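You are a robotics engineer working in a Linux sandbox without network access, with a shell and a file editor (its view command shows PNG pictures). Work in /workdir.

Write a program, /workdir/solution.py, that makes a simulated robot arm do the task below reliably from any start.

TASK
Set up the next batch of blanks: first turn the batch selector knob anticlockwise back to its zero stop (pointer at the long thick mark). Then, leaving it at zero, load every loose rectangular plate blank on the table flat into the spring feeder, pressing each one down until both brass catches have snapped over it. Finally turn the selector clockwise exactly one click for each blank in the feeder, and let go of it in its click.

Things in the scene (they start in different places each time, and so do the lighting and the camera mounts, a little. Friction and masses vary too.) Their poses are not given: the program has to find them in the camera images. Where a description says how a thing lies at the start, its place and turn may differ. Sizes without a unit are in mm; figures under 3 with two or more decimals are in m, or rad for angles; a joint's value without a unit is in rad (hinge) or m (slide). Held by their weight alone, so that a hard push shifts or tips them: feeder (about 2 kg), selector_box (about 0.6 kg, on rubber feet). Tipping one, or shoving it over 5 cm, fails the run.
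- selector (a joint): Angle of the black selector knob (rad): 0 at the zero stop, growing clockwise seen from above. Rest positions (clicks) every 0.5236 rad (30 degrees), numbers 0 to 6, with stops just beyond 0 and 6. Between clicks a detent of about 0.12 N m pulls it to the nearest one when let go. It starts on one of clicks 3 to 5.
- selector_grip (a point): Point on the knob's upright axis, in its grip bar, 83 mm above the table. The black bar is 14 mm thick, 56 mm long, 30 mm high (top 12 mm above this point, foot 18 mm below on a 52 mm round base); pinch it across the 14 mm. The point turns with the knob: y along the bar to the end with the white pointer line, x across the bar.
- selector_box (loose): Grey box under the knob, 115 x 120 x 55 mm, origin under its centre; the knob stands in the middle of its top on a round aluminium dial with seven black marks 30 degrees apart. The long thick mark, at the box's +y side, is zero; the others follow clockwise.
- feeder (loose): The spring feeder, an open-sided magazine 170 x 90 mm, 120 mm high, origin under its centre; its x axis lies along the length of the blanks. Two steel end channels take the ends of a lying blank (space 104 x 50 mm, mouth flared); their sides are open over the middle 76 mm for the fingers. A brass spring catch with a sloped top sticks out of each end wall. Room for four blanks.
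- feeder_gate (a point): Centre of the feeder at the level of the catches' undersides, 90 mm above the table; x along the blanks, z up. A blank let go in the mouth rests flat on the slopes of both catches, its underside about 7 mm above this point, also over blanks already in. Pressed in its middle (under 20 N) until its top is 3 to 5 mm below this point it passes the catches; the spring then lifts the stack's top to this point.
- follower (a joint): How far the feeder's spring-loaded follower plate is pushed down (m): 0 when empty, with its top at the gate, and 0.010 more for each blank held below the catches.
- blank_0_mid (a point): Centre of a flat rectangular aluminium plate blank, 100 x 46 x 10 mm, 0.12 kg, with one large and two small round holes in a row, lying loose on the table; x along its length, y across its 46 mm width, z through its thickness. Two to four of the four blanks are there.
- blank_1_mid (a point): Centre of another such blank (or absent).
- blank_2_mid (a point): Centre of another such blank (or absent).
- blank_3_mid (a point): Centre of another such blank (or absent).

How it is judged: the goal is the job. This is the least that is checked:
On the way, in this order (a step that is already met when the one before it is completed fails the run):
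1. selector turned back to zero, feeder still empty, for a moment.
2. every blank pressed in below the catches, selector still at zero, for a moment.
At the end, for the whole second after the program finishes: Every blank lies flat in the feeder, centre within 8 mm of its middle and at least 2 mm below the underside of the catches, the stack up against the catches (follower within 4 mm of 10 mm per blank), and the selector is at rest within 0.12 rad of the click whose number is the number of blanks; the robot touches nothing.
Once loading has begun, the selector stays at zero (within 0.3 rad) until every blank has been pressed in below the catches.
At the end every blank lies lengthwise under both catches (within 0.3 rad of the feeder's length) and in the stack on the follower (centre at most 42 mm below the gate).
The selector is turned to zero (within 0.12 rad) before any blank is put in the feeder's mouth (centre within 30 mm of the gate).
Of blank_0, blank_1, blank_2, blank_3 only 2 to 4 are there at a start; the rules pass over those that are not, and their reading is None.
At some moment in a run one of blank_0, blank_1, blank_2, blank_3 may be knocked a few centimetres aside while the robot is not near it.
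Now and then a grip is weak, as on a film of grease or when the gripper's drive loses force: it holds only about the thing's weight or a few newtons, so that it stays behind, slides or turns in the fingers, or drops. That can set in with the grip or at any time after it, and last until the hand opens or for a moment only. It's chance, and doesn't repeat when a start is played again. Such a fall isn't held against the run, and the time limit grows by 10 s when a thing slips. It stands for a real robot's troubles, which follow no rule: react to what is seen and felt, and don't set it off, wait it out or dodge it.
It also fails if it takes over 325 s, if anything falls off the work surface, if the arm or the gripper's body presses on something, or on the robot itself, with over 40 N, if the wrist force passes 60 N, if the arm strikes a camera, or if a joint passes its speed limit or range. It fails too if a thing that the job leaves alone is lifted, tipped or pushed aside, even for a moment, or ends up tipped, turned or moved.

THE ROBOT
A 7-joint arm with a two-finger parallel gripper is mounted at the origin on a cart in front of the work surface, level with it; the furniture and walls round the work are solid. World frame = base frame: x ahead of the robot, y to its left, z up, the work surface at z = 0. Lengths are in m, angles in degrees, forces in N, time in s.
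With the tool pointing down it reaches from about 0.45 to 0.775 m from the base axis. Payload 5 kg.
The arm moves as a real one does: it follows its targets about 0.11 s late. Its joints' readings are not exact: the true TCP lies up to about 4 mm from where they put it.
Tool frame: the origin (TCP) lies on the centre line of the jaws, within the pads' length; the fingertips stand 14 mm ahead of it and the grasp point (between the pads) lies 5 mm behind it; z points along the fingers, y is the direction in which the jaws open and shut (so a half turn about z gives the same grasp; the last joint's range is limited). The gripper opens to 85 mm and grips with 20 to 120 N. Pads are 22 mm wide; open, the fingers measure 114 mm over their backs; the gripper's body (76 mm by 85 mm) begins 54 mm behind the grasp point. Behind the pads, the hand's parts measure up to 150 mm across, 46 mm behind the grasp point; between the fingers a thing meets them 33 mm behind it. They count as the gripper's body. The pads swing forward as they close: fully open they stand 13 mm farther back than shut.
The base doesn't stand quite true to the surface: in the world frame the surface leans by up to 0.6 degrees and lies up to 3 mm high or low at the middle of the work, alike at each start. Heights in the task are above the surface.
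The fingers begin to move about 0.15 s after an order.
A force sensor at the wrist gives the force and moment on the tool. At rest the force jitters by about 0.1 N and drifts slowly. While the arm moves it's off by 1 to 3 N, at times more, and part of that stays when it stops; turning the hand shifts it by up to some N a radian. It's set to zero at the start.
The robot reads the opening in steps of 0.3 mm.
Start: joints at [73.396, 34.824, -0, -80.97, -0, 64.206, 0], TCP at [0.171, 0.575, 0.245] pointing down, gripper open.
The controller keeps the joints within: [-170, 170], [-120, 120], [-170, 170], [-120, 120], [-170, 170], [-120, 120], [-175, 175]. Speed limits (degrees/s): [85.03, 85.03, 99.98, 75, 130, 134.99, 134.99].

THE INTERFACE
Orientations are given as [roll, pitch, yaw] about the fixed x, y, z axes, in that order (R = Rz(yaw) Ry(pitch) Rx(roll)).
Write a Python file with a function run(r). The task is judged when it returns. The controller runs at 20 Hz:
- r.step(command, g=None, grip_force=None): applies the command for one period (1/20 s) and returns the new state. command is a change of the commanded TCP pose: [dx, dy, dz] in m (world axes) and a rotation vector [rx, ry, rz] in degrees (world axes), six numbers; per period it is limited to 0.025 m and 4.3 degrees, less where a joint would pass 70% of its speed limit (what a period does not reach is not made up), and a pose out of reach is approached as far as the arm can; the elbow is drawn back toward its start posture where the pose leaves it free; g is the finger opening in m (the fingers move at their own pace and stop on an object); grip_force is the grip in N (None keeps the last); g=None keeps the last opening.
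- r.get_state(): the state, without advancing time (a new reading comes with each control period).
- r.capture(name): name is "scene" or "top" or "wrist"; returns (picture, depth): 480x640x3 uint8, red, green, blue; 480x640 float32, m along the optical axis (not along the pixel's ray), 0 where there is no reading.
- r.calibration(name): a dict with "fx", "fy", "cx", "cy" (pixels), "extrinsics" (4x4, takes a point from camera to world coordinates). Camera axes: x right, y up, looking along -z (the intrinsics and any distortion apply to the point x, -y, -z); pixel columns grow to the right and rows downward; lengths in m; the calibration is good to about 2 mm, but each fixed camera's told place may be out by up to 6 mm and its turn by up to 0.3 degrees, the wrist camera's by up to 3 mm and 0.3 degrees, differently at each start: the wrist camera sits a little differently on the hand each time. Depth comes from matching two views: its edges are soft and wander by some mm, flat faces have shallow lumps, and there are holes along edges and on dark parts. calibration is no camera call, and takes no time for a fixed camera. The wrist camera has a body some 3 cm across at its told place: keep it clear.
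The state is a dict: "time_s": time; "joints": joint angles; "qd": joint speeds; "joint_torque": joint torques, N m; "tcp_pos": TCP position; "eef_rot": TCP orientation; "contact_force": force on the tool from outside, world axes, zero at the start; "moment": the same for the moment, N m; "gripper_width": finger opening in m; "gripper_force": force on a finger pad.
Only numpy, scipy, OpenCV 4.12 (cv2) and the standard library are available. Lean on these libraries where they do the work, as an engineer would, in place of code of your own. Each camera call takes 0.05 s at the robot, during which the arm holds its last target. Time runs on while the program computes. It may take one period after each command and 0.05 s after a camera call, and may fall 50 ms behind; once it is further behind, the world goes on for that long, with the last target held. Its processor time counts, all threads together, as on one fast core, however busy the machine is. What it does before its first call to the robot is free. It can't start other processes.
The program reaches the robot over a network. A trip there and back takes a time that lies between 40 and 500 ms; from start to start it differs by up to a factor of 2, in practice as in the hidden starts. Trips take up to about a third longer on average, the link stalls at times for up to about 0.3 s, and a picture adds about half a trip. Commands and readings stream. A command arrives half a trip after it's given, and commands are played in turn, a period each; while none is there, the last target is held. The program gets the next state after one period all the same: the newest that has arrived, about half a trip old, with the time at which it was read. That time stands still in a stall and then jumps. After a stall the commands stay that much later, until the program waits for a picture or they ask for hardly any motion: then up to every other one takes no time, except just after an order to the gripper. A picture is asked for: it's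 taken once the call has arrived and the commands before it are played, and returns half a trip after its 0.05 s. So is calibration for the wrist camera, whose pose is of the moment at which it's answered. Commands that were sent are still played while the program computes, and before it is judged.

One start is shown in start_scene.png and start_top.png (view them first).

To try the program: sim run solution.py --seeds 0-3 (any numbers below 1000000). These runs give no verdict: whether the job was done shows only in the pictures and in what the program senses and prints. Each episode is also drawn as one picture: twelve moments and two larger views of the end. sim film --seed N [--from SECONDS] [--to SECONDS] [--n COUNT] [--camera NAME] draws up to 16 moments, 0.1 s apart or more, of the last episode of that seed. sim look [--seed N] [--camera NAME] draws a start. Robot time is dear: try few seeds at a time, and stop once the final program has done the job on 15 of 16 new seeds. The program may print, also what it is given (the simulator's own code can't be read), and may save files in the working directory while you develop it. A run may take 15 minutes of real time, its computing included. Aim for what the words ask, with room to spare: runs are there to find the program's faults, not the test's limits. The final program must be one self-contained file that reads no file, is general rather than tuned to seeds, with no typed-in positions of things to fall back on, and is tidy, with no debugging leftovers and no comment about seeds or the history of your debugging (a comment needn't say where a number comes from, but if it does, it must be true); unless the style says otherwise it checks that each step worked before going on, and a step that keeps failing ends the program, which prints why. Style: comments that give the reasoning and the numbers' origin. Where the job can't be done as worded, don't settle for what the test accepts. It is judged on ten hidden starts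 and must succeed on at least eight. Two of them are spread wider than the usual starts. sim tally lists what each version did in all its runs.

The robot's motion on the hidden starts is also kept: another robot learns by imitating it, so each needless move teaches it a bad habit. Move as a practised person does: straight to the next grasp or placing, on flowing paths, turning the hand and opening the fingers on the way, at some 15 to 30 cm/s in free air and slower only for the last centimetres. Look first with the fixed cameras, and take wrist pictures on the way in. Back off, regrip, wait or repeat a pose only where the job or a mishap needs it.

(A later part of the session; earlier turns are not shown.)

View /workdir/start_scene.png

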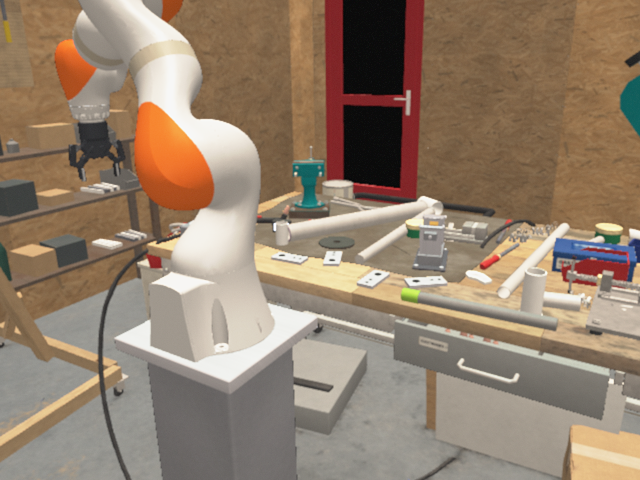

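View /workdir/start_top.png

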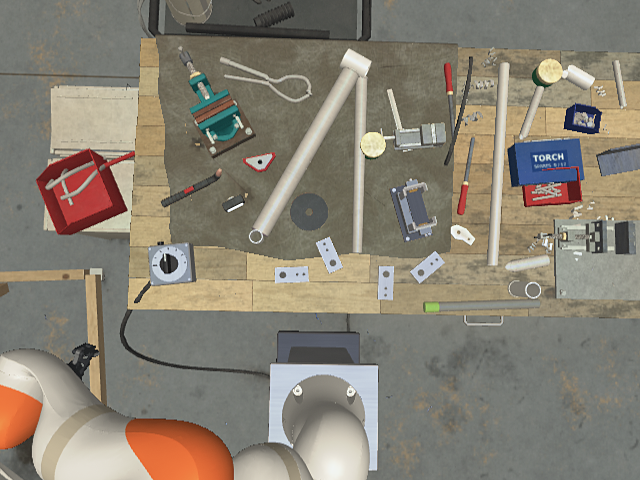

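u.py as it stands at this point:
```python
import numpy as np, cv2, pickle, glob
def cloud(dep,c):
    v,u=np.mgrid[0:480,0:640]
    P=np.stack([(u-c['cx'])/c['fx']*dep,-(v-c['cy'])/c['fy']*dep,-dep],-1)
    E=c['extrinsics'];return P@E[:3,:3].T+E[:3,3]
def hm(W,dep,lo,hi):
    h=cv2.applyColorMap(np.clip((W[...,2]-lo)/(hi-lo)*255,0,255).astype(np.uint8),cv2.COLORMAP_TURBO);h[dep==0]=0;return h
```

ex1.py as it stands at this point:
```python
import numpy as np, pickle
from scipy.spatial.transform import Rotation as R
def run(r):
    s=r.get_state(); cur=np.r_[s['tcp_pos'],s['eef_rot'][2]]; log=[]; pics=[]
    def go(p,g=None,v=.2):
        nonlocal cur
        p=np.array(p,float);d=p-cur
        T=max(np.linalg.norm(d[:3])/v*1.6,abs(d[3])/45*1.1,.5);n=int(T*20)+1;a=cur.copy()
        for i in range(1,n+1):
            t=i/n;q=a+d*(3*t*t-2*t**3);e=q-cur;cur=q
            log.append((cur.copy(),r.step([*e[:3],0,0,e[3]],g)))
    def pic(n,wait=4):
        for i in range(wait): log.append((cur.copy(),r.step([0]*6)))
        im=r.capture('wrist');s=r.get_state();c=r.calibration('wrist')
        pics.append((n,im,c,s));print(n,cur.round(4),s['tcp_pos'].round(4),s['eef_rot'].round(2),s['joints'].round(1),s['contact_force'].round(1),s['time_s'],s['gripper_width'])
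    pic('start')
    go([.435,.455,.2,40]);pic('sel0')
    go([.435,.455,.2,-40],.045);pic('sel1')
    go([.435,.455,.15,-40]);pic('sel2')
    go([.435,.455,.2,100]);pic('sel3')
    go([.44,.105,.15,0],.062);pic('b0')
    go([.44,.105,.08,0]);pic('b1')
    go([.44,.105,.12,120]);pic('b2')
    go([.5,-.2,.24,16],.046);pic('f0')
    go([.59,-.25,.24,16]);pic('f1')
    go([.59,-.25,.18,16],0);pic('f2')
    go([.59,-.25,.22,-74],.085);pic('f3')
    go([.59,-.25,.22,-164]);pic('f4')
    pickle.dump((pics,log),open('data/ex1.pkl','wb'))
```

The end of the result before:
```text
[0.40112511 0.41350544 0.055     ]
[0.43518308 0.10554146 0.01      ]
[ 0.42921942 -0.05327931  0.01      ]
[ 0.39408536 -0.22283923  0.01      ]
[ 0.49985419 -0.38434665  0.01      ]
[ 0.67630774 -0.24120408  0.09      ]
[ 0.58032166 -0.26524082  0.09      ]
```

```bash
cd /workdir; sed -i 's/\.435,\.455/.401,.413/g; s/\.59,-\.25/.628,-.253/g; s/\.44,\.105/.435,.105/g' ex1.py; sim run ex1.py --seeds 0; python3 -c "
from u import *
pics,log=pickle.load(open('data/ex1.pkl','rb'))
im=[p[1][0][...,::-1] for p in pics[1:]]
cv2.imwrite('m.png',np.vstack([np.hstack(im[i:i+3]) for i in (0,3,6,9)]))
im=[hm(cloud(p[1][1],p[2]),p[1][1],-.01,.13) for p in pics[1:]]
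cv2.imwrite('m2.png',np.vstack([np.hstack(im[i:i+3]) for i in (0,3,6,9)]))
"
```

View /workdir/m.png

View /workdir/m2.png

```text
seed 0: ran (30.74 s)
  peaks (forces smoothed over 0.04 s; joint_speed as a share of its limit): {'wrist_N': 1.98, 'joint_speed': 0.51}
  printed:
    start [ 0.1714  0.575   0.2453 73.3936] [0.1715 0.575  0.2453] [180.     0.    73.39] [ 73.4  34.8  -0.  -81.    0.   64.2  -0. ] [ 0.  -0.2  0. ] 0.3583 0.08552599999999999
    sel0 [ 0.401  0.413  0.2   40.   ] [0.401 0.413 0.2  ] [180.  -0.  40.] [ 50.3  35.1  -6.4 -88.2   4.4  56.9   2.6] [ 1.3 -0.6 -0.1] 3.0833 0.08552599999999999
    sel1 [  0.401   0.413   0.2   -40.   ] [0.401 0.413 0.2  ] [180.     0.   -39.99] [ 56.2  35.8 -15.  -88.2  10.4  57.4  78.3] [ 1.6 -3.9 -0. ] 5.4833 0.045058999999999995
    sel2 [  0.401   0.413   0.15  -40.   ] [0.401  0.4129 0.15  ] [179.99   0.   -40.  ] [ 53.3  39.4 -10.8 -89.9   8.8  51.5  79.5] [ 1.6 -3.8 -0.1] 6.4417 0.045058999999999995
    sel3 [  0.401   0.413   0.2   100.   ] [0.401  0.4129 0.2   ] [-1.8e+02  1.0e-02  1.0e+02] [ 35.8  35.7  14.5 -88.2 -10.   57.4 -46.9] [-1.2 -0.  -0.1] 10.3417 0.045058999999999995
    b0 [0.435 0.105 0.15  0.   ] [0.435 0.105 0.15 ] [1.8e+02 0.0e+00 1.0e-02] [  23.9   26.6  -12.6 -112.8    8.5   41.4    6.2] [ 2.1 -2.2 -0.1] 13.3 0.061992
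    b1 [0.435 0.105 0.08  0.   ] [0.435 0.105 0.08 ] [1.8e+02 0.0e+00 1.0e-02] [  21.4   34.9   -9.5 -113.9   10.3   32.     4.7] [ 2.1 -2.1 -0. ] 14.325 0.061992
    b2 [4.35e-01 1.05e-01 1.20e-01 1.20e+02] [0.435 0.105 0.12 ] [180.   0. 120.] [  -1.    30.7   17.8 -113.5  -14.8   37.9  -93.8] [-2.1 -0.5 -0.2] 17.6917 0.061992
    f0 [ 0.5  -0.2   0.24 16.  ] [ 0.5  -0.2   0.24] [-180.      0.     16.01] [-15.7  28.   -8.3 -93.2   4.5  59.1 -41.3] [ 2.  -1.4 -0. ] 20.9 0.045919999999999996
    f1 [ 0.628 -0.253  0.24  16.   ] [ 0.628 -0.253  0.24 ] [180.  -0.  16.] [-19.5  45.4  -4.6 -63.6   3.4  71.1 -39.9] [ 1.7 -1.4  0. ] 22.6083 0.045919999999999996
    f2 [ 0.628 -0.253  0.18  16.   ] [ 0.628 -0.253  0.18 ] [-180.    0.   16.] [-20.2  48.8  -3.3 -66.7   2.7  64.6 -39.5] [ 2.  -1.5  0.1] 23.5583 0.0
    f3 [  0.628  -0.253   0.22  -74.   ] [ 0.628  -0.2531  0.22  ] [180.    -0.   -73.99] [-15.   47.  -13.  -64.8  10.1  69.3  46.4] [ 0.5 -5.  -0.2] 26.4167 0.084952
    f4 [   0.628   -0.253    0.22  -164.   ] [ 0.628  -0.2531  0.22  ] [-180.     -0.   -163.99] [-13.3  47.3 -16.3 -64.8  12.7  69.6 134.9] [-2.9 -3.6  0.1] 29.3333 0.084952
seed 0 drawn, picture: /workdir/pics/film_3_0.png
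1 run
```

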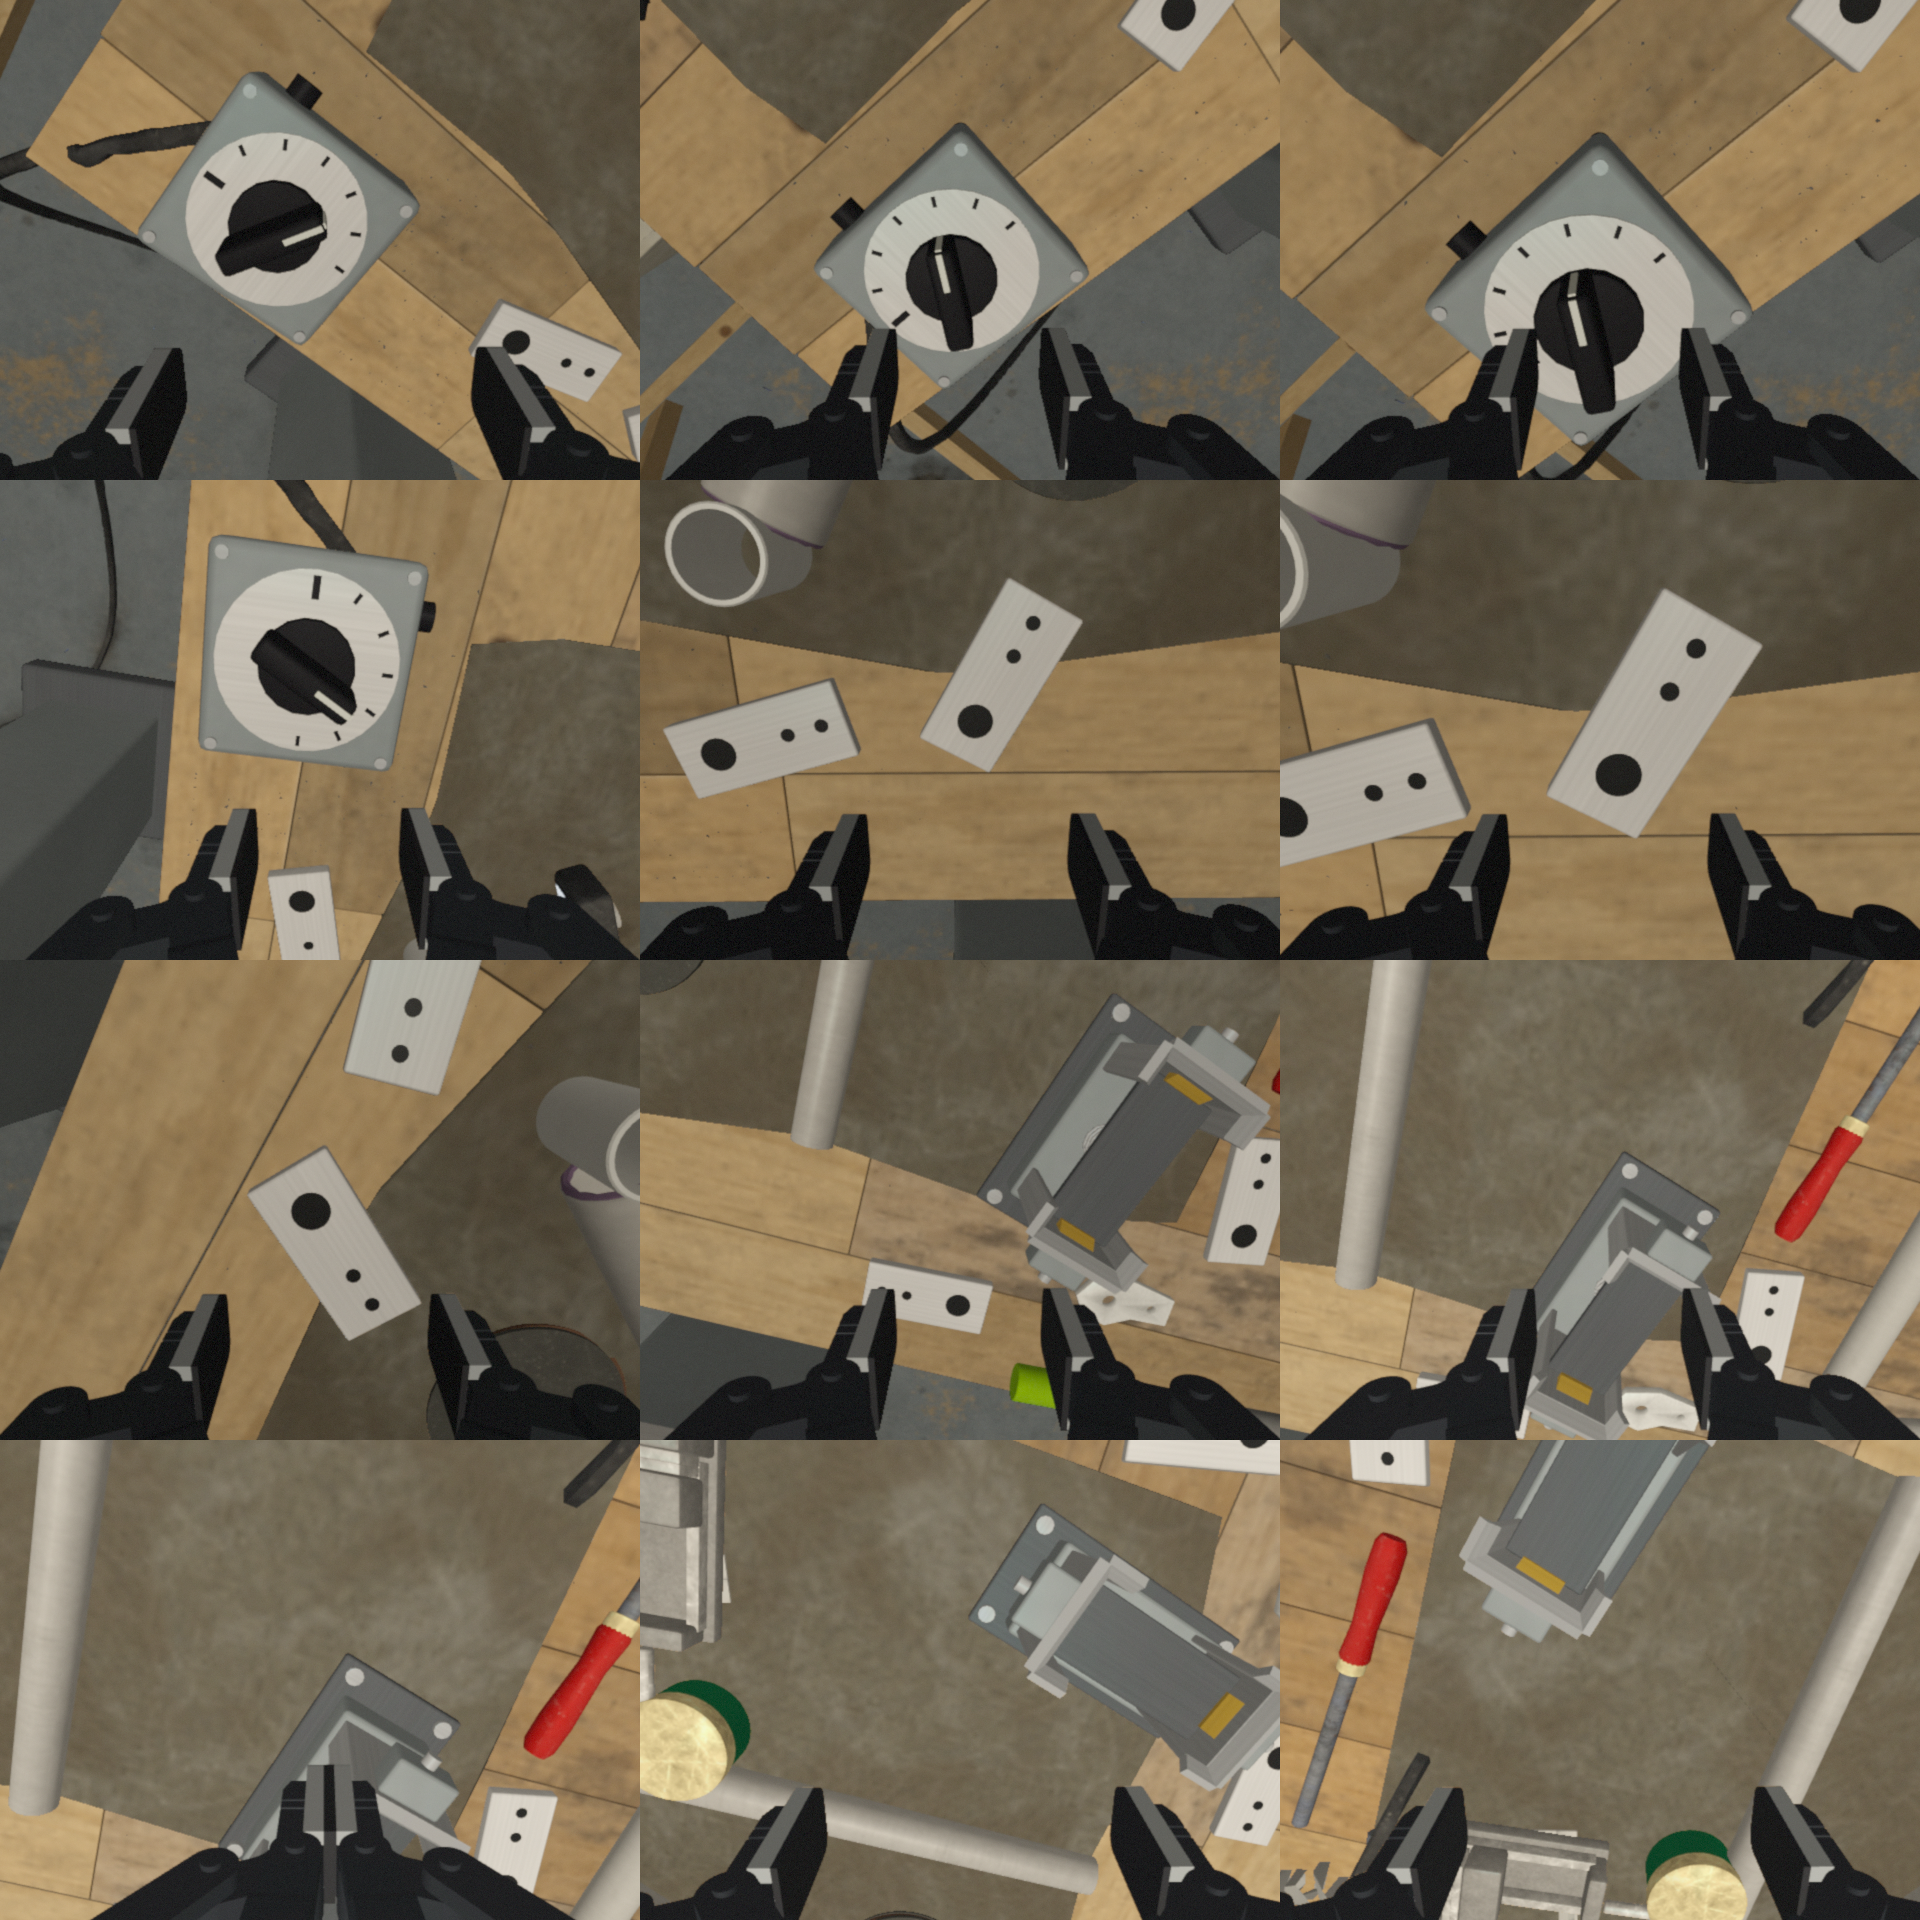

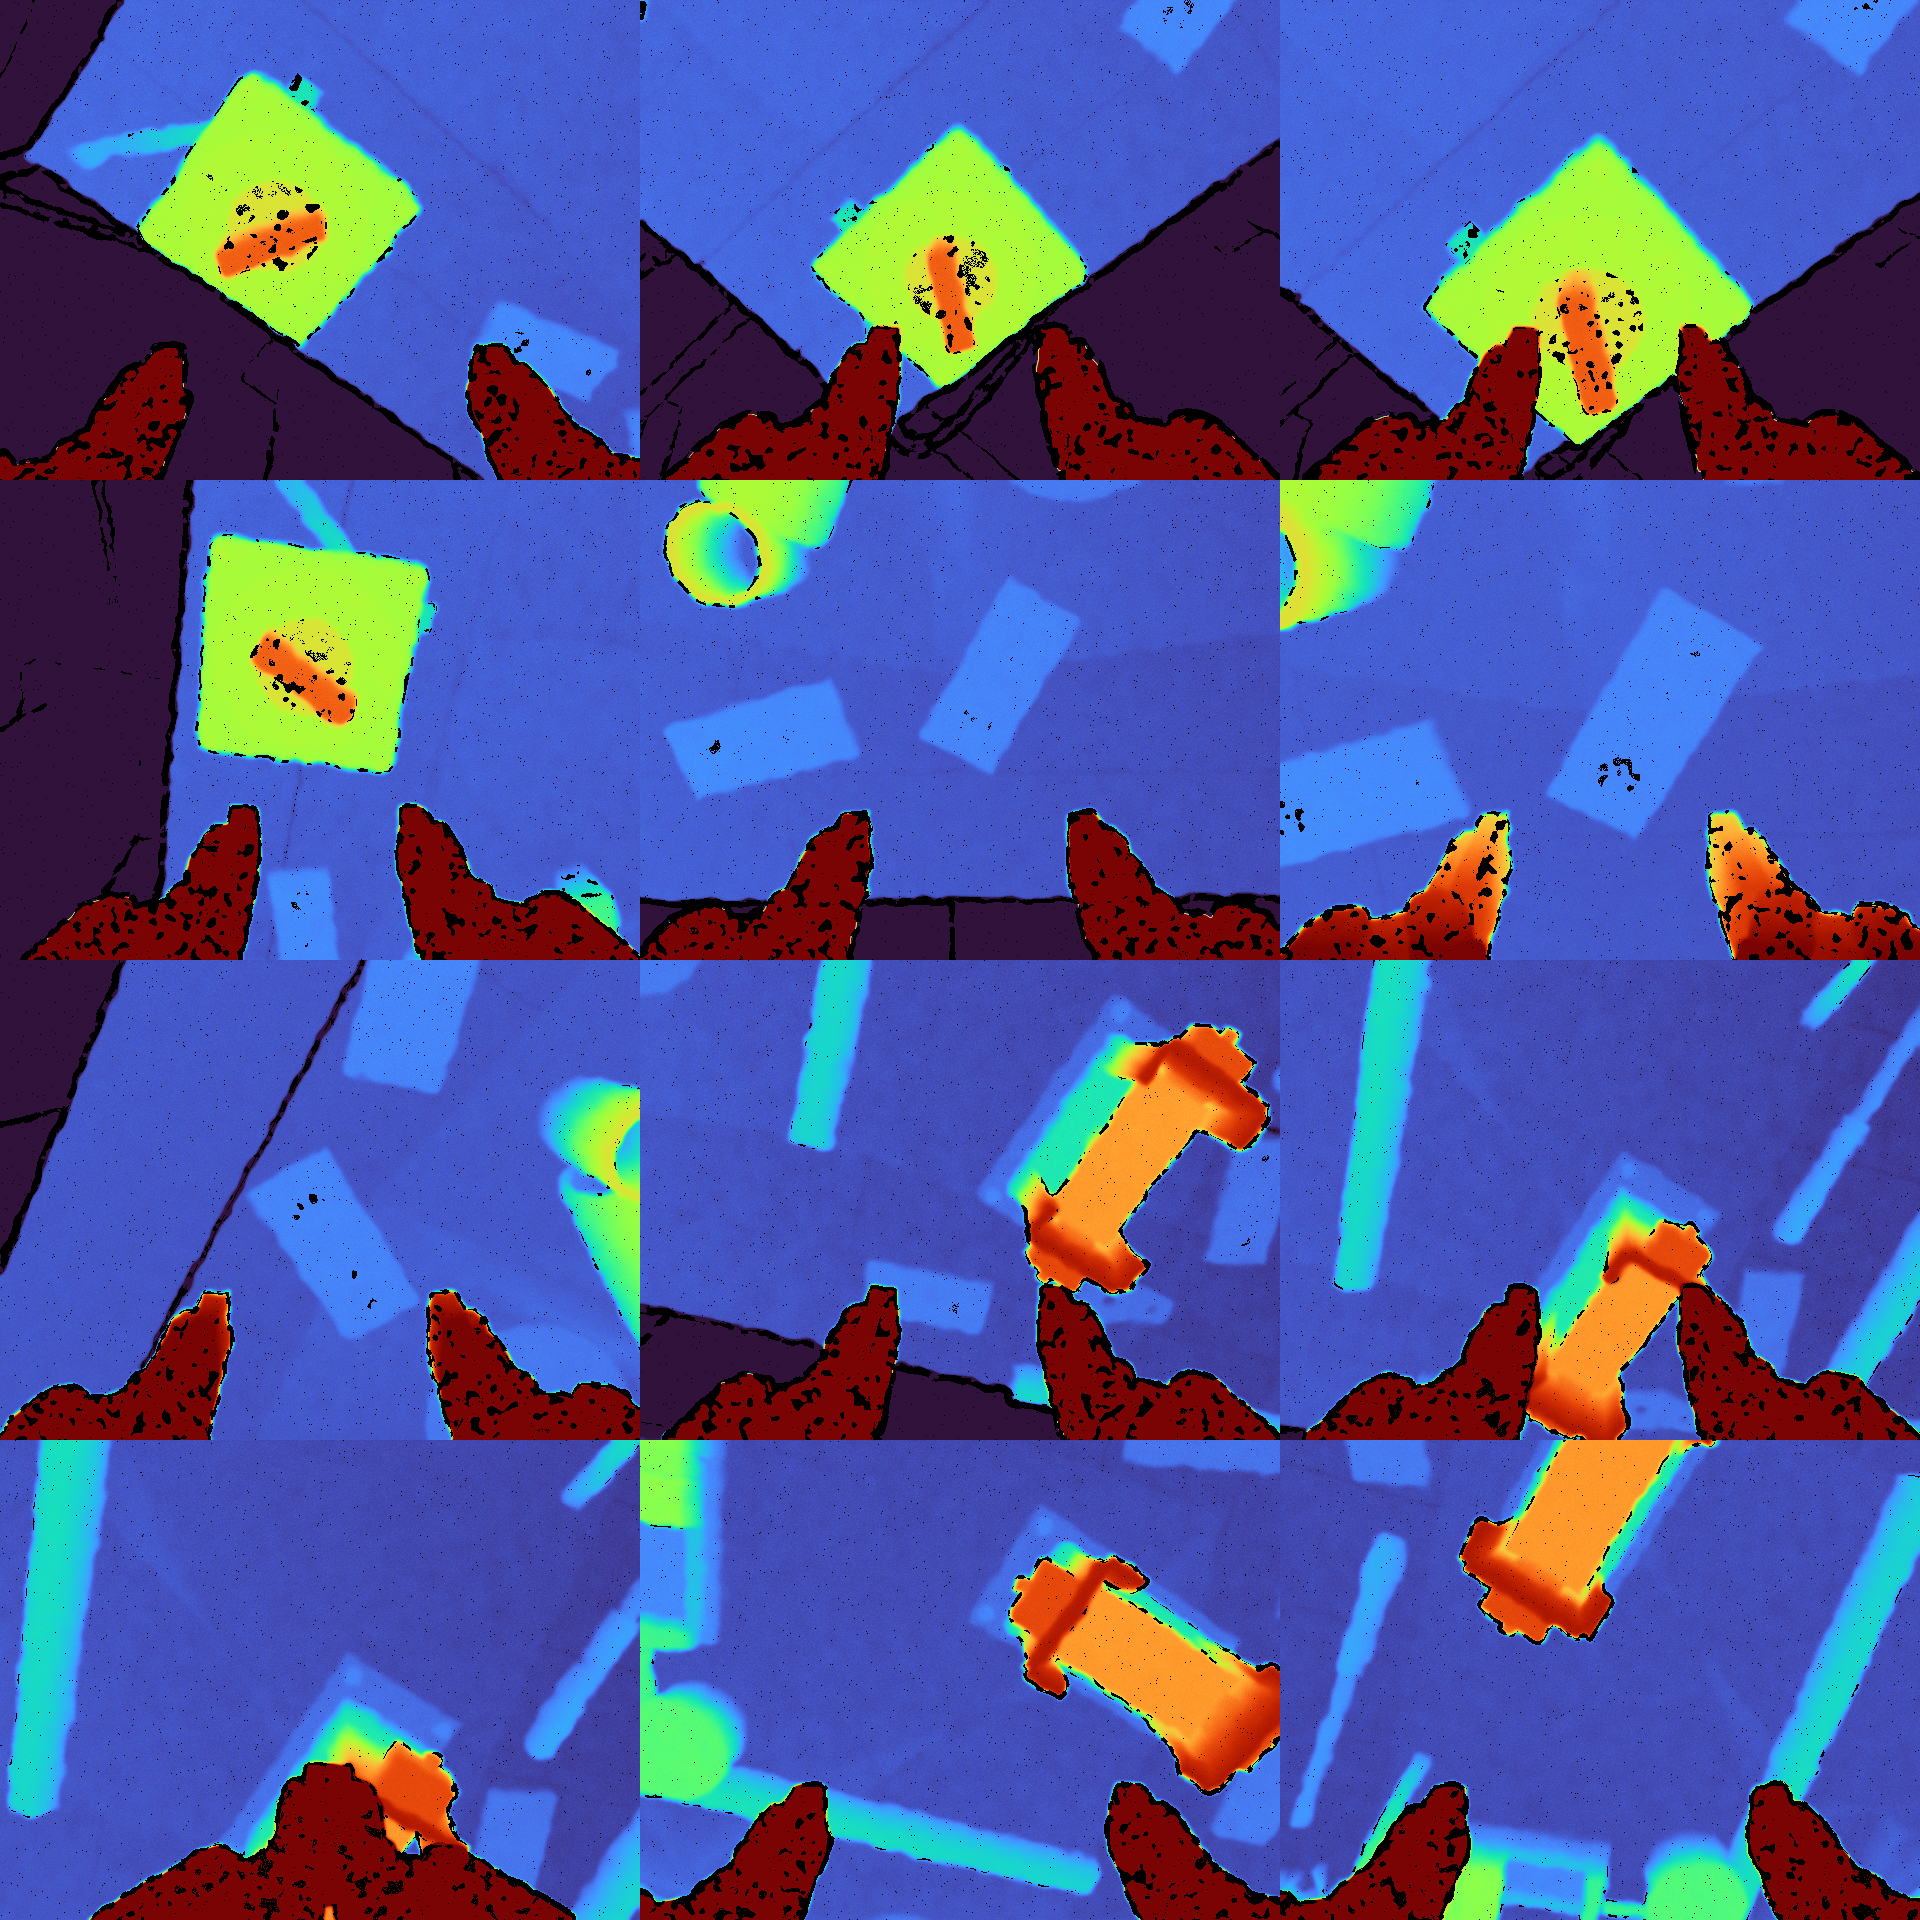

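```bash
cd /workdir; cat >> u.py <<'E'
from scipy.spatial.transform import Rotation as Ro
def onp(c,u,v,z):
    E=c['extrinsics'];r=E[:3,:3]@np.array([(u-c['cx'])/c['fx'],-(v-c['cy'])/c['fy'],-1]);return E[:3,3]+r*(z-E[2,3])/r[2]
def T(s):
    M=np.eye(4);M[:3,:3]=Ro.from_euler('xyz',s['eef_rot'],degrees=True).as_matrix();M[:3,3]=s['tcp_pos'];return M
E
cat > a1.py <<'E'
from u import *
np.set_printoptions(precision=4,suppress=True,linewidth=150)
pics,log=pickle.load(open('data/ex1.pkl','rb'))
for f in sorted(glob.glob('data/g*')): print(f,pickle.load(open(f,'rb'))['top'][1]['extrinsics'][:3,3])
for n,(im,dep),c,s in pics[:4]: print((np.linalg.inv(T(s))@c['extrinsics'])[:3])
for n,(im,dep),c,s in pics[1:]:
    W=cloud(dep,c);g=cv2.cvtColor(im,cv2.COLOR_RGB2GRAY)
    m=(np.abs(W[...,2])<.006)&(dep>0);P=W[m]
    for i in range(4):
        A=np.c_[P[:,:2]-[.5,0],np.ones(len(P))];k=np.linalg.lstsq(A,P[:,2],rcond=None)[0];e=P[:,2]-A@k;P=P[abs(e)<2*e.std()]
    print(n,'table',k,e.std())
    if n[0]=='f':
        hsv=cv2.cvtColor(im,cv2.COLOR_RGB2HSV);m=((hsv[...,1]>120)&(W[...,2]>.07)&(W[...,2]<.125)&(dep>0)).astype(np.uint8)
    else: m=(g<60).astype(np.uint8)
    N,L,S,C=cv2.connectedComponentsWithStats(m)
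    for i in range(1,N):
        if 25<S[i,4]<2500:
            mm=(L==i)&(dep>0);z=np.median(W[mm][:,2])
            if z<-.01: continue
            print('   ',S[i,4],C[i].round(1),onp(c,*C[i],z), np.sqrt(S[i,4]/np.pi)*np.median(dep[mm])/c['fx']*1000)
f=lambda a,x,y:cv2.resize(a[y:y+320,x:x+320,::-1],None,fx=3,fy=3,interpolation=cv2.INTER_CUBIC)
cv2.imwrite('m.png',np.vstack([np.hstack([f(pics[8][1][0],320,20),f(pics[11][1][0],320,40)]),np.hstack([f(pics[0][1][0],0,160),f(pics[10][1][0],160,160)])]))
E
python3 a1.py
```

View /workdir/m.png

```text
data/g0_60026.pkl [0.4323 0.0467 1.3893]
data/g1_60508.pkl [0.4325 0.0574 1.3938]
[[-0.0009  0.9452  0.3266  0.0848]
 [ 1.      0.0007  0.0006  0.0013]
 [ 0.0004  0.3266 -0.9452 -0.1292]]
[[-0.001   0.9452  0.3266  0.0848]
 [ 1.      0.0008  0.0007  0.0013]
 [ 0.0004  0.3266 -0.9452 -0.1291]]
[[-0.001   0.9452  0.3265  0.0848]
 [ 1.      0.0008  0.0007  0.0013]
 [ 0.0004  0.3265 -0.9452 -0.1292]]
[[-0.0009  0.9452  0.3266  0.0848]
 [ 1.      0.0007  0.0007  0.0013]
 [ 0.0004  0.3266 -0.9452 -0.1292]]
sel0 table [-0.0003  0.006   0.0026] 0.0005948543722473248
    727 [303.1  92.1] [0.4481 0.4675 0.0361] 8.504630532496002
    117 [213.9 179.5] [0.3844 0.4757 0.0638] 3.2676101143808065
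    468 [515.7 341.9] [0.4114 0.2442 0.0145] 8.657190953787499
    54 [565.9 362.4] [0.423  0.2032 0.0134] 3.0023994890186594
    54 [589.1 372. ] [0.4284 0.1838 0.0131] 3.025581271027002
sel1 table [0.0012 0.0059 0.0028] 0.0005807565060279776
    135 [3.  8.4] [0.6069 0.4779 0.0161] 3.7196723883985094
    826 [537.7  13.3] [0.4091 0.2462 0.0139] 9.294709974712337
    49 [327.4 130.4] [0.4367 0.3803 0.0212] 2.3755108863666727
    30 [339.8 143.7] [0.4275 0.3787 0.035 ] 1.7958207027482527
    607 [207.6 214.1] [0.4465 0.4667 0.036 ] 8.421041681274367
    85 [260.2 318.4] [0.3826 0.4774 0.064 ] 3.062125495995181
    69 [228.4 329. ] [0.3805 0.5134 0.032 ] 3.1096781413930223
sel2 table [0.0008 0.0056 0.003 ] 0.0005316512520824768
    726 [578.5   9.3] [0.4069 0.248  0.0143] 7.300633929655692
    272 [336.  152.8] [0.4306 0.38   0.0269] 4.666475738657893
    35 [277.8 171.5] [0.4431 0.4068 0.0357] 1.6323712343464425
    57 [373.9 193. ] [0.4053 0.3772 0.0392] 2.0805940235825564
    42 [386.1 205.9] [0.3957 0.3768 0.0369] 1.8172289116892657
    867 [186.9 240.5] [0.4465 0.4659 0.0362] 8.495855708938324
    32 [286.9 229.9] [0.4231 0.4157 0.0634] 1.438115823849183
    31 [337.6 231.8] [0.4076 0.399  0.0628] 1.4193378274816206
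    30 [243.2 251.8] [0.4281 0.438  0.0634] 1.4119498052691166
    33 [379.2 257.4] [0.3861 0.3921 0.0635] 1.4871103382036706
    31 [219.  290.5] [0.4214 0.4598 0.0637] 1.472247578093939
    30 [220.3 333.6] [0.4046 0.475  0.0643] 1.490534606829866
sel3 table [-0.0021  0.0014  0.0042] 0.0005927274458716044
    1822 [314.   33.7] [0.378  0.5123 0.028 ] 13.321934926933816
    114 [316.  107.1] [0.3859 0.4764 0.0633] 3.0818240034676307
    391 [427.1 136.6] [0.4516 0.469  0.0351] 6.442914799501669
    378 [301.4 421. ] [0.413  0.2445 0.0149] 8.267181913378744
    39 [308.1 465.3] [0.4247 0.2036 0.0142] 2.757682168746687
b0 table [0.0043 0.0099 0.0029] 0.0006770643357037262
    54 [382.6   4.3] [0.5482 0.0762 0.0107] 2.0122413682616793
    182 [406.3  11.2] [0.5451 0.0645 0.0106] 3.711097183311148
    1094 [449.5   7.7] [0.5467 0.0436 0.0106] 9.073576608624263
    84 [170.3  64.6] [0.5205 0.1736 0.0399] 2.3210076179297467
    137 [392.8 142.8] [0.4818 0.0687 0.0129] 3.4626087432895045
    130 [373.2 175.8] [0.4643 0.0784 0.0129] 3.4458078609322533
    848 [334.7 240.8] [0.4277 0.0989 0.0135] 9.1750002103891
    112 [180.7 245.3] [0.4253 0.185  0.0141] 3.3372493300154003
    109 [147.3 254.9] [0.4196 0.2043 0.0141] 3.3143168233835283
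    809 [ 78.2 274. ] [0.4084 0.2446 0.0151] 9.11978963783337
b1 table [0.0072 0.0091 0.0035] 0.0006411103544145813
    29 [452.6   0.8] [0.542  0.0581 0.0099] 1.0926689567032108
    33 [468.    1.7] [0.5417 0.0527 0.0104] 1.1631870612037063
    162 [107.9  64.3] [0.5205 0.1714 0.0434] 2.231284068210094
    264 [415.7 168.1] [0.482  0.0685 0.0132] 3.593945171547465
    242 [389.3 211.2] [0.4645 0.0782 0.0133] 3.538982923346414
    1436 [338.2 294.5] [0.4278 0.0986 0.0137] 9.12982580918319
    199 [136.7 300.8] [0.4253 0.1845 0.0145] 3.396165704722993
    197 [ 93.2 312.4] [0.4199 0.2038 0.0148] 3.4012870509239463
    853 [ 11.3 337.9] [0.4077 0.2413 0.0152] 7.2038899782200865
b2 table [ 0.0014 -0.      0.0037] 0.0006823422444727471
    183 [528.   38.1] [0.4672 0.2354 0.003 ] 3.466443097699291
    202 [412.9  47.1] [0.4227 0.2049 0.0132] 3.5094932525526135
    191 [399.8  93.4] [0.4283 0.1857 0.0134] 3.5090356282416852
    398 [575.3 229.4] [0.5249 0.175  0.0344] 5.046053890666198
    1066 [310.6 250.8] [0.4305 0.0998 0.0133] 9.203566936792905
    127 [352.9 315.3] [0.4674 0.0794 0.013 ] 3.3254124425041716
    117 [371.9 343.9] [0.4851 0.0697 0.0127] 3.2643636221763352
f0 table [-0.0014  0.0097  0.0033] 0.000735573424244991
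    617 [546.8 128.2] [ 0.5842 -0.2992  0.0969] 7.444635070961705
    519 [435.8 274. ] [ 0.4889 -0.2714  0.0966] 7.527765080361603
f1 table [-0.0034  0.0098  0.0039] 0.0007545167314892034
    628 [293.8 428. ] [ 0.4886 -0.2722  0.0973] 9.264968721878343
f2 table [-0.0027  0.0102  0.0041] 0.0006746087107132882
f3 table [0.003  0.0068 0.0027] 0.000710884079309212
    972 [580.6 274.8] [ 0.4879 -0.2701  0.097 ] 9.528838258548355
f4 table [-0.0009  0.0023  0.002 ] 0.0007256971302076152
    688 [260.3 134.6] [ 0.5856 -0.2976  0.0977] 7.288004896375603
```

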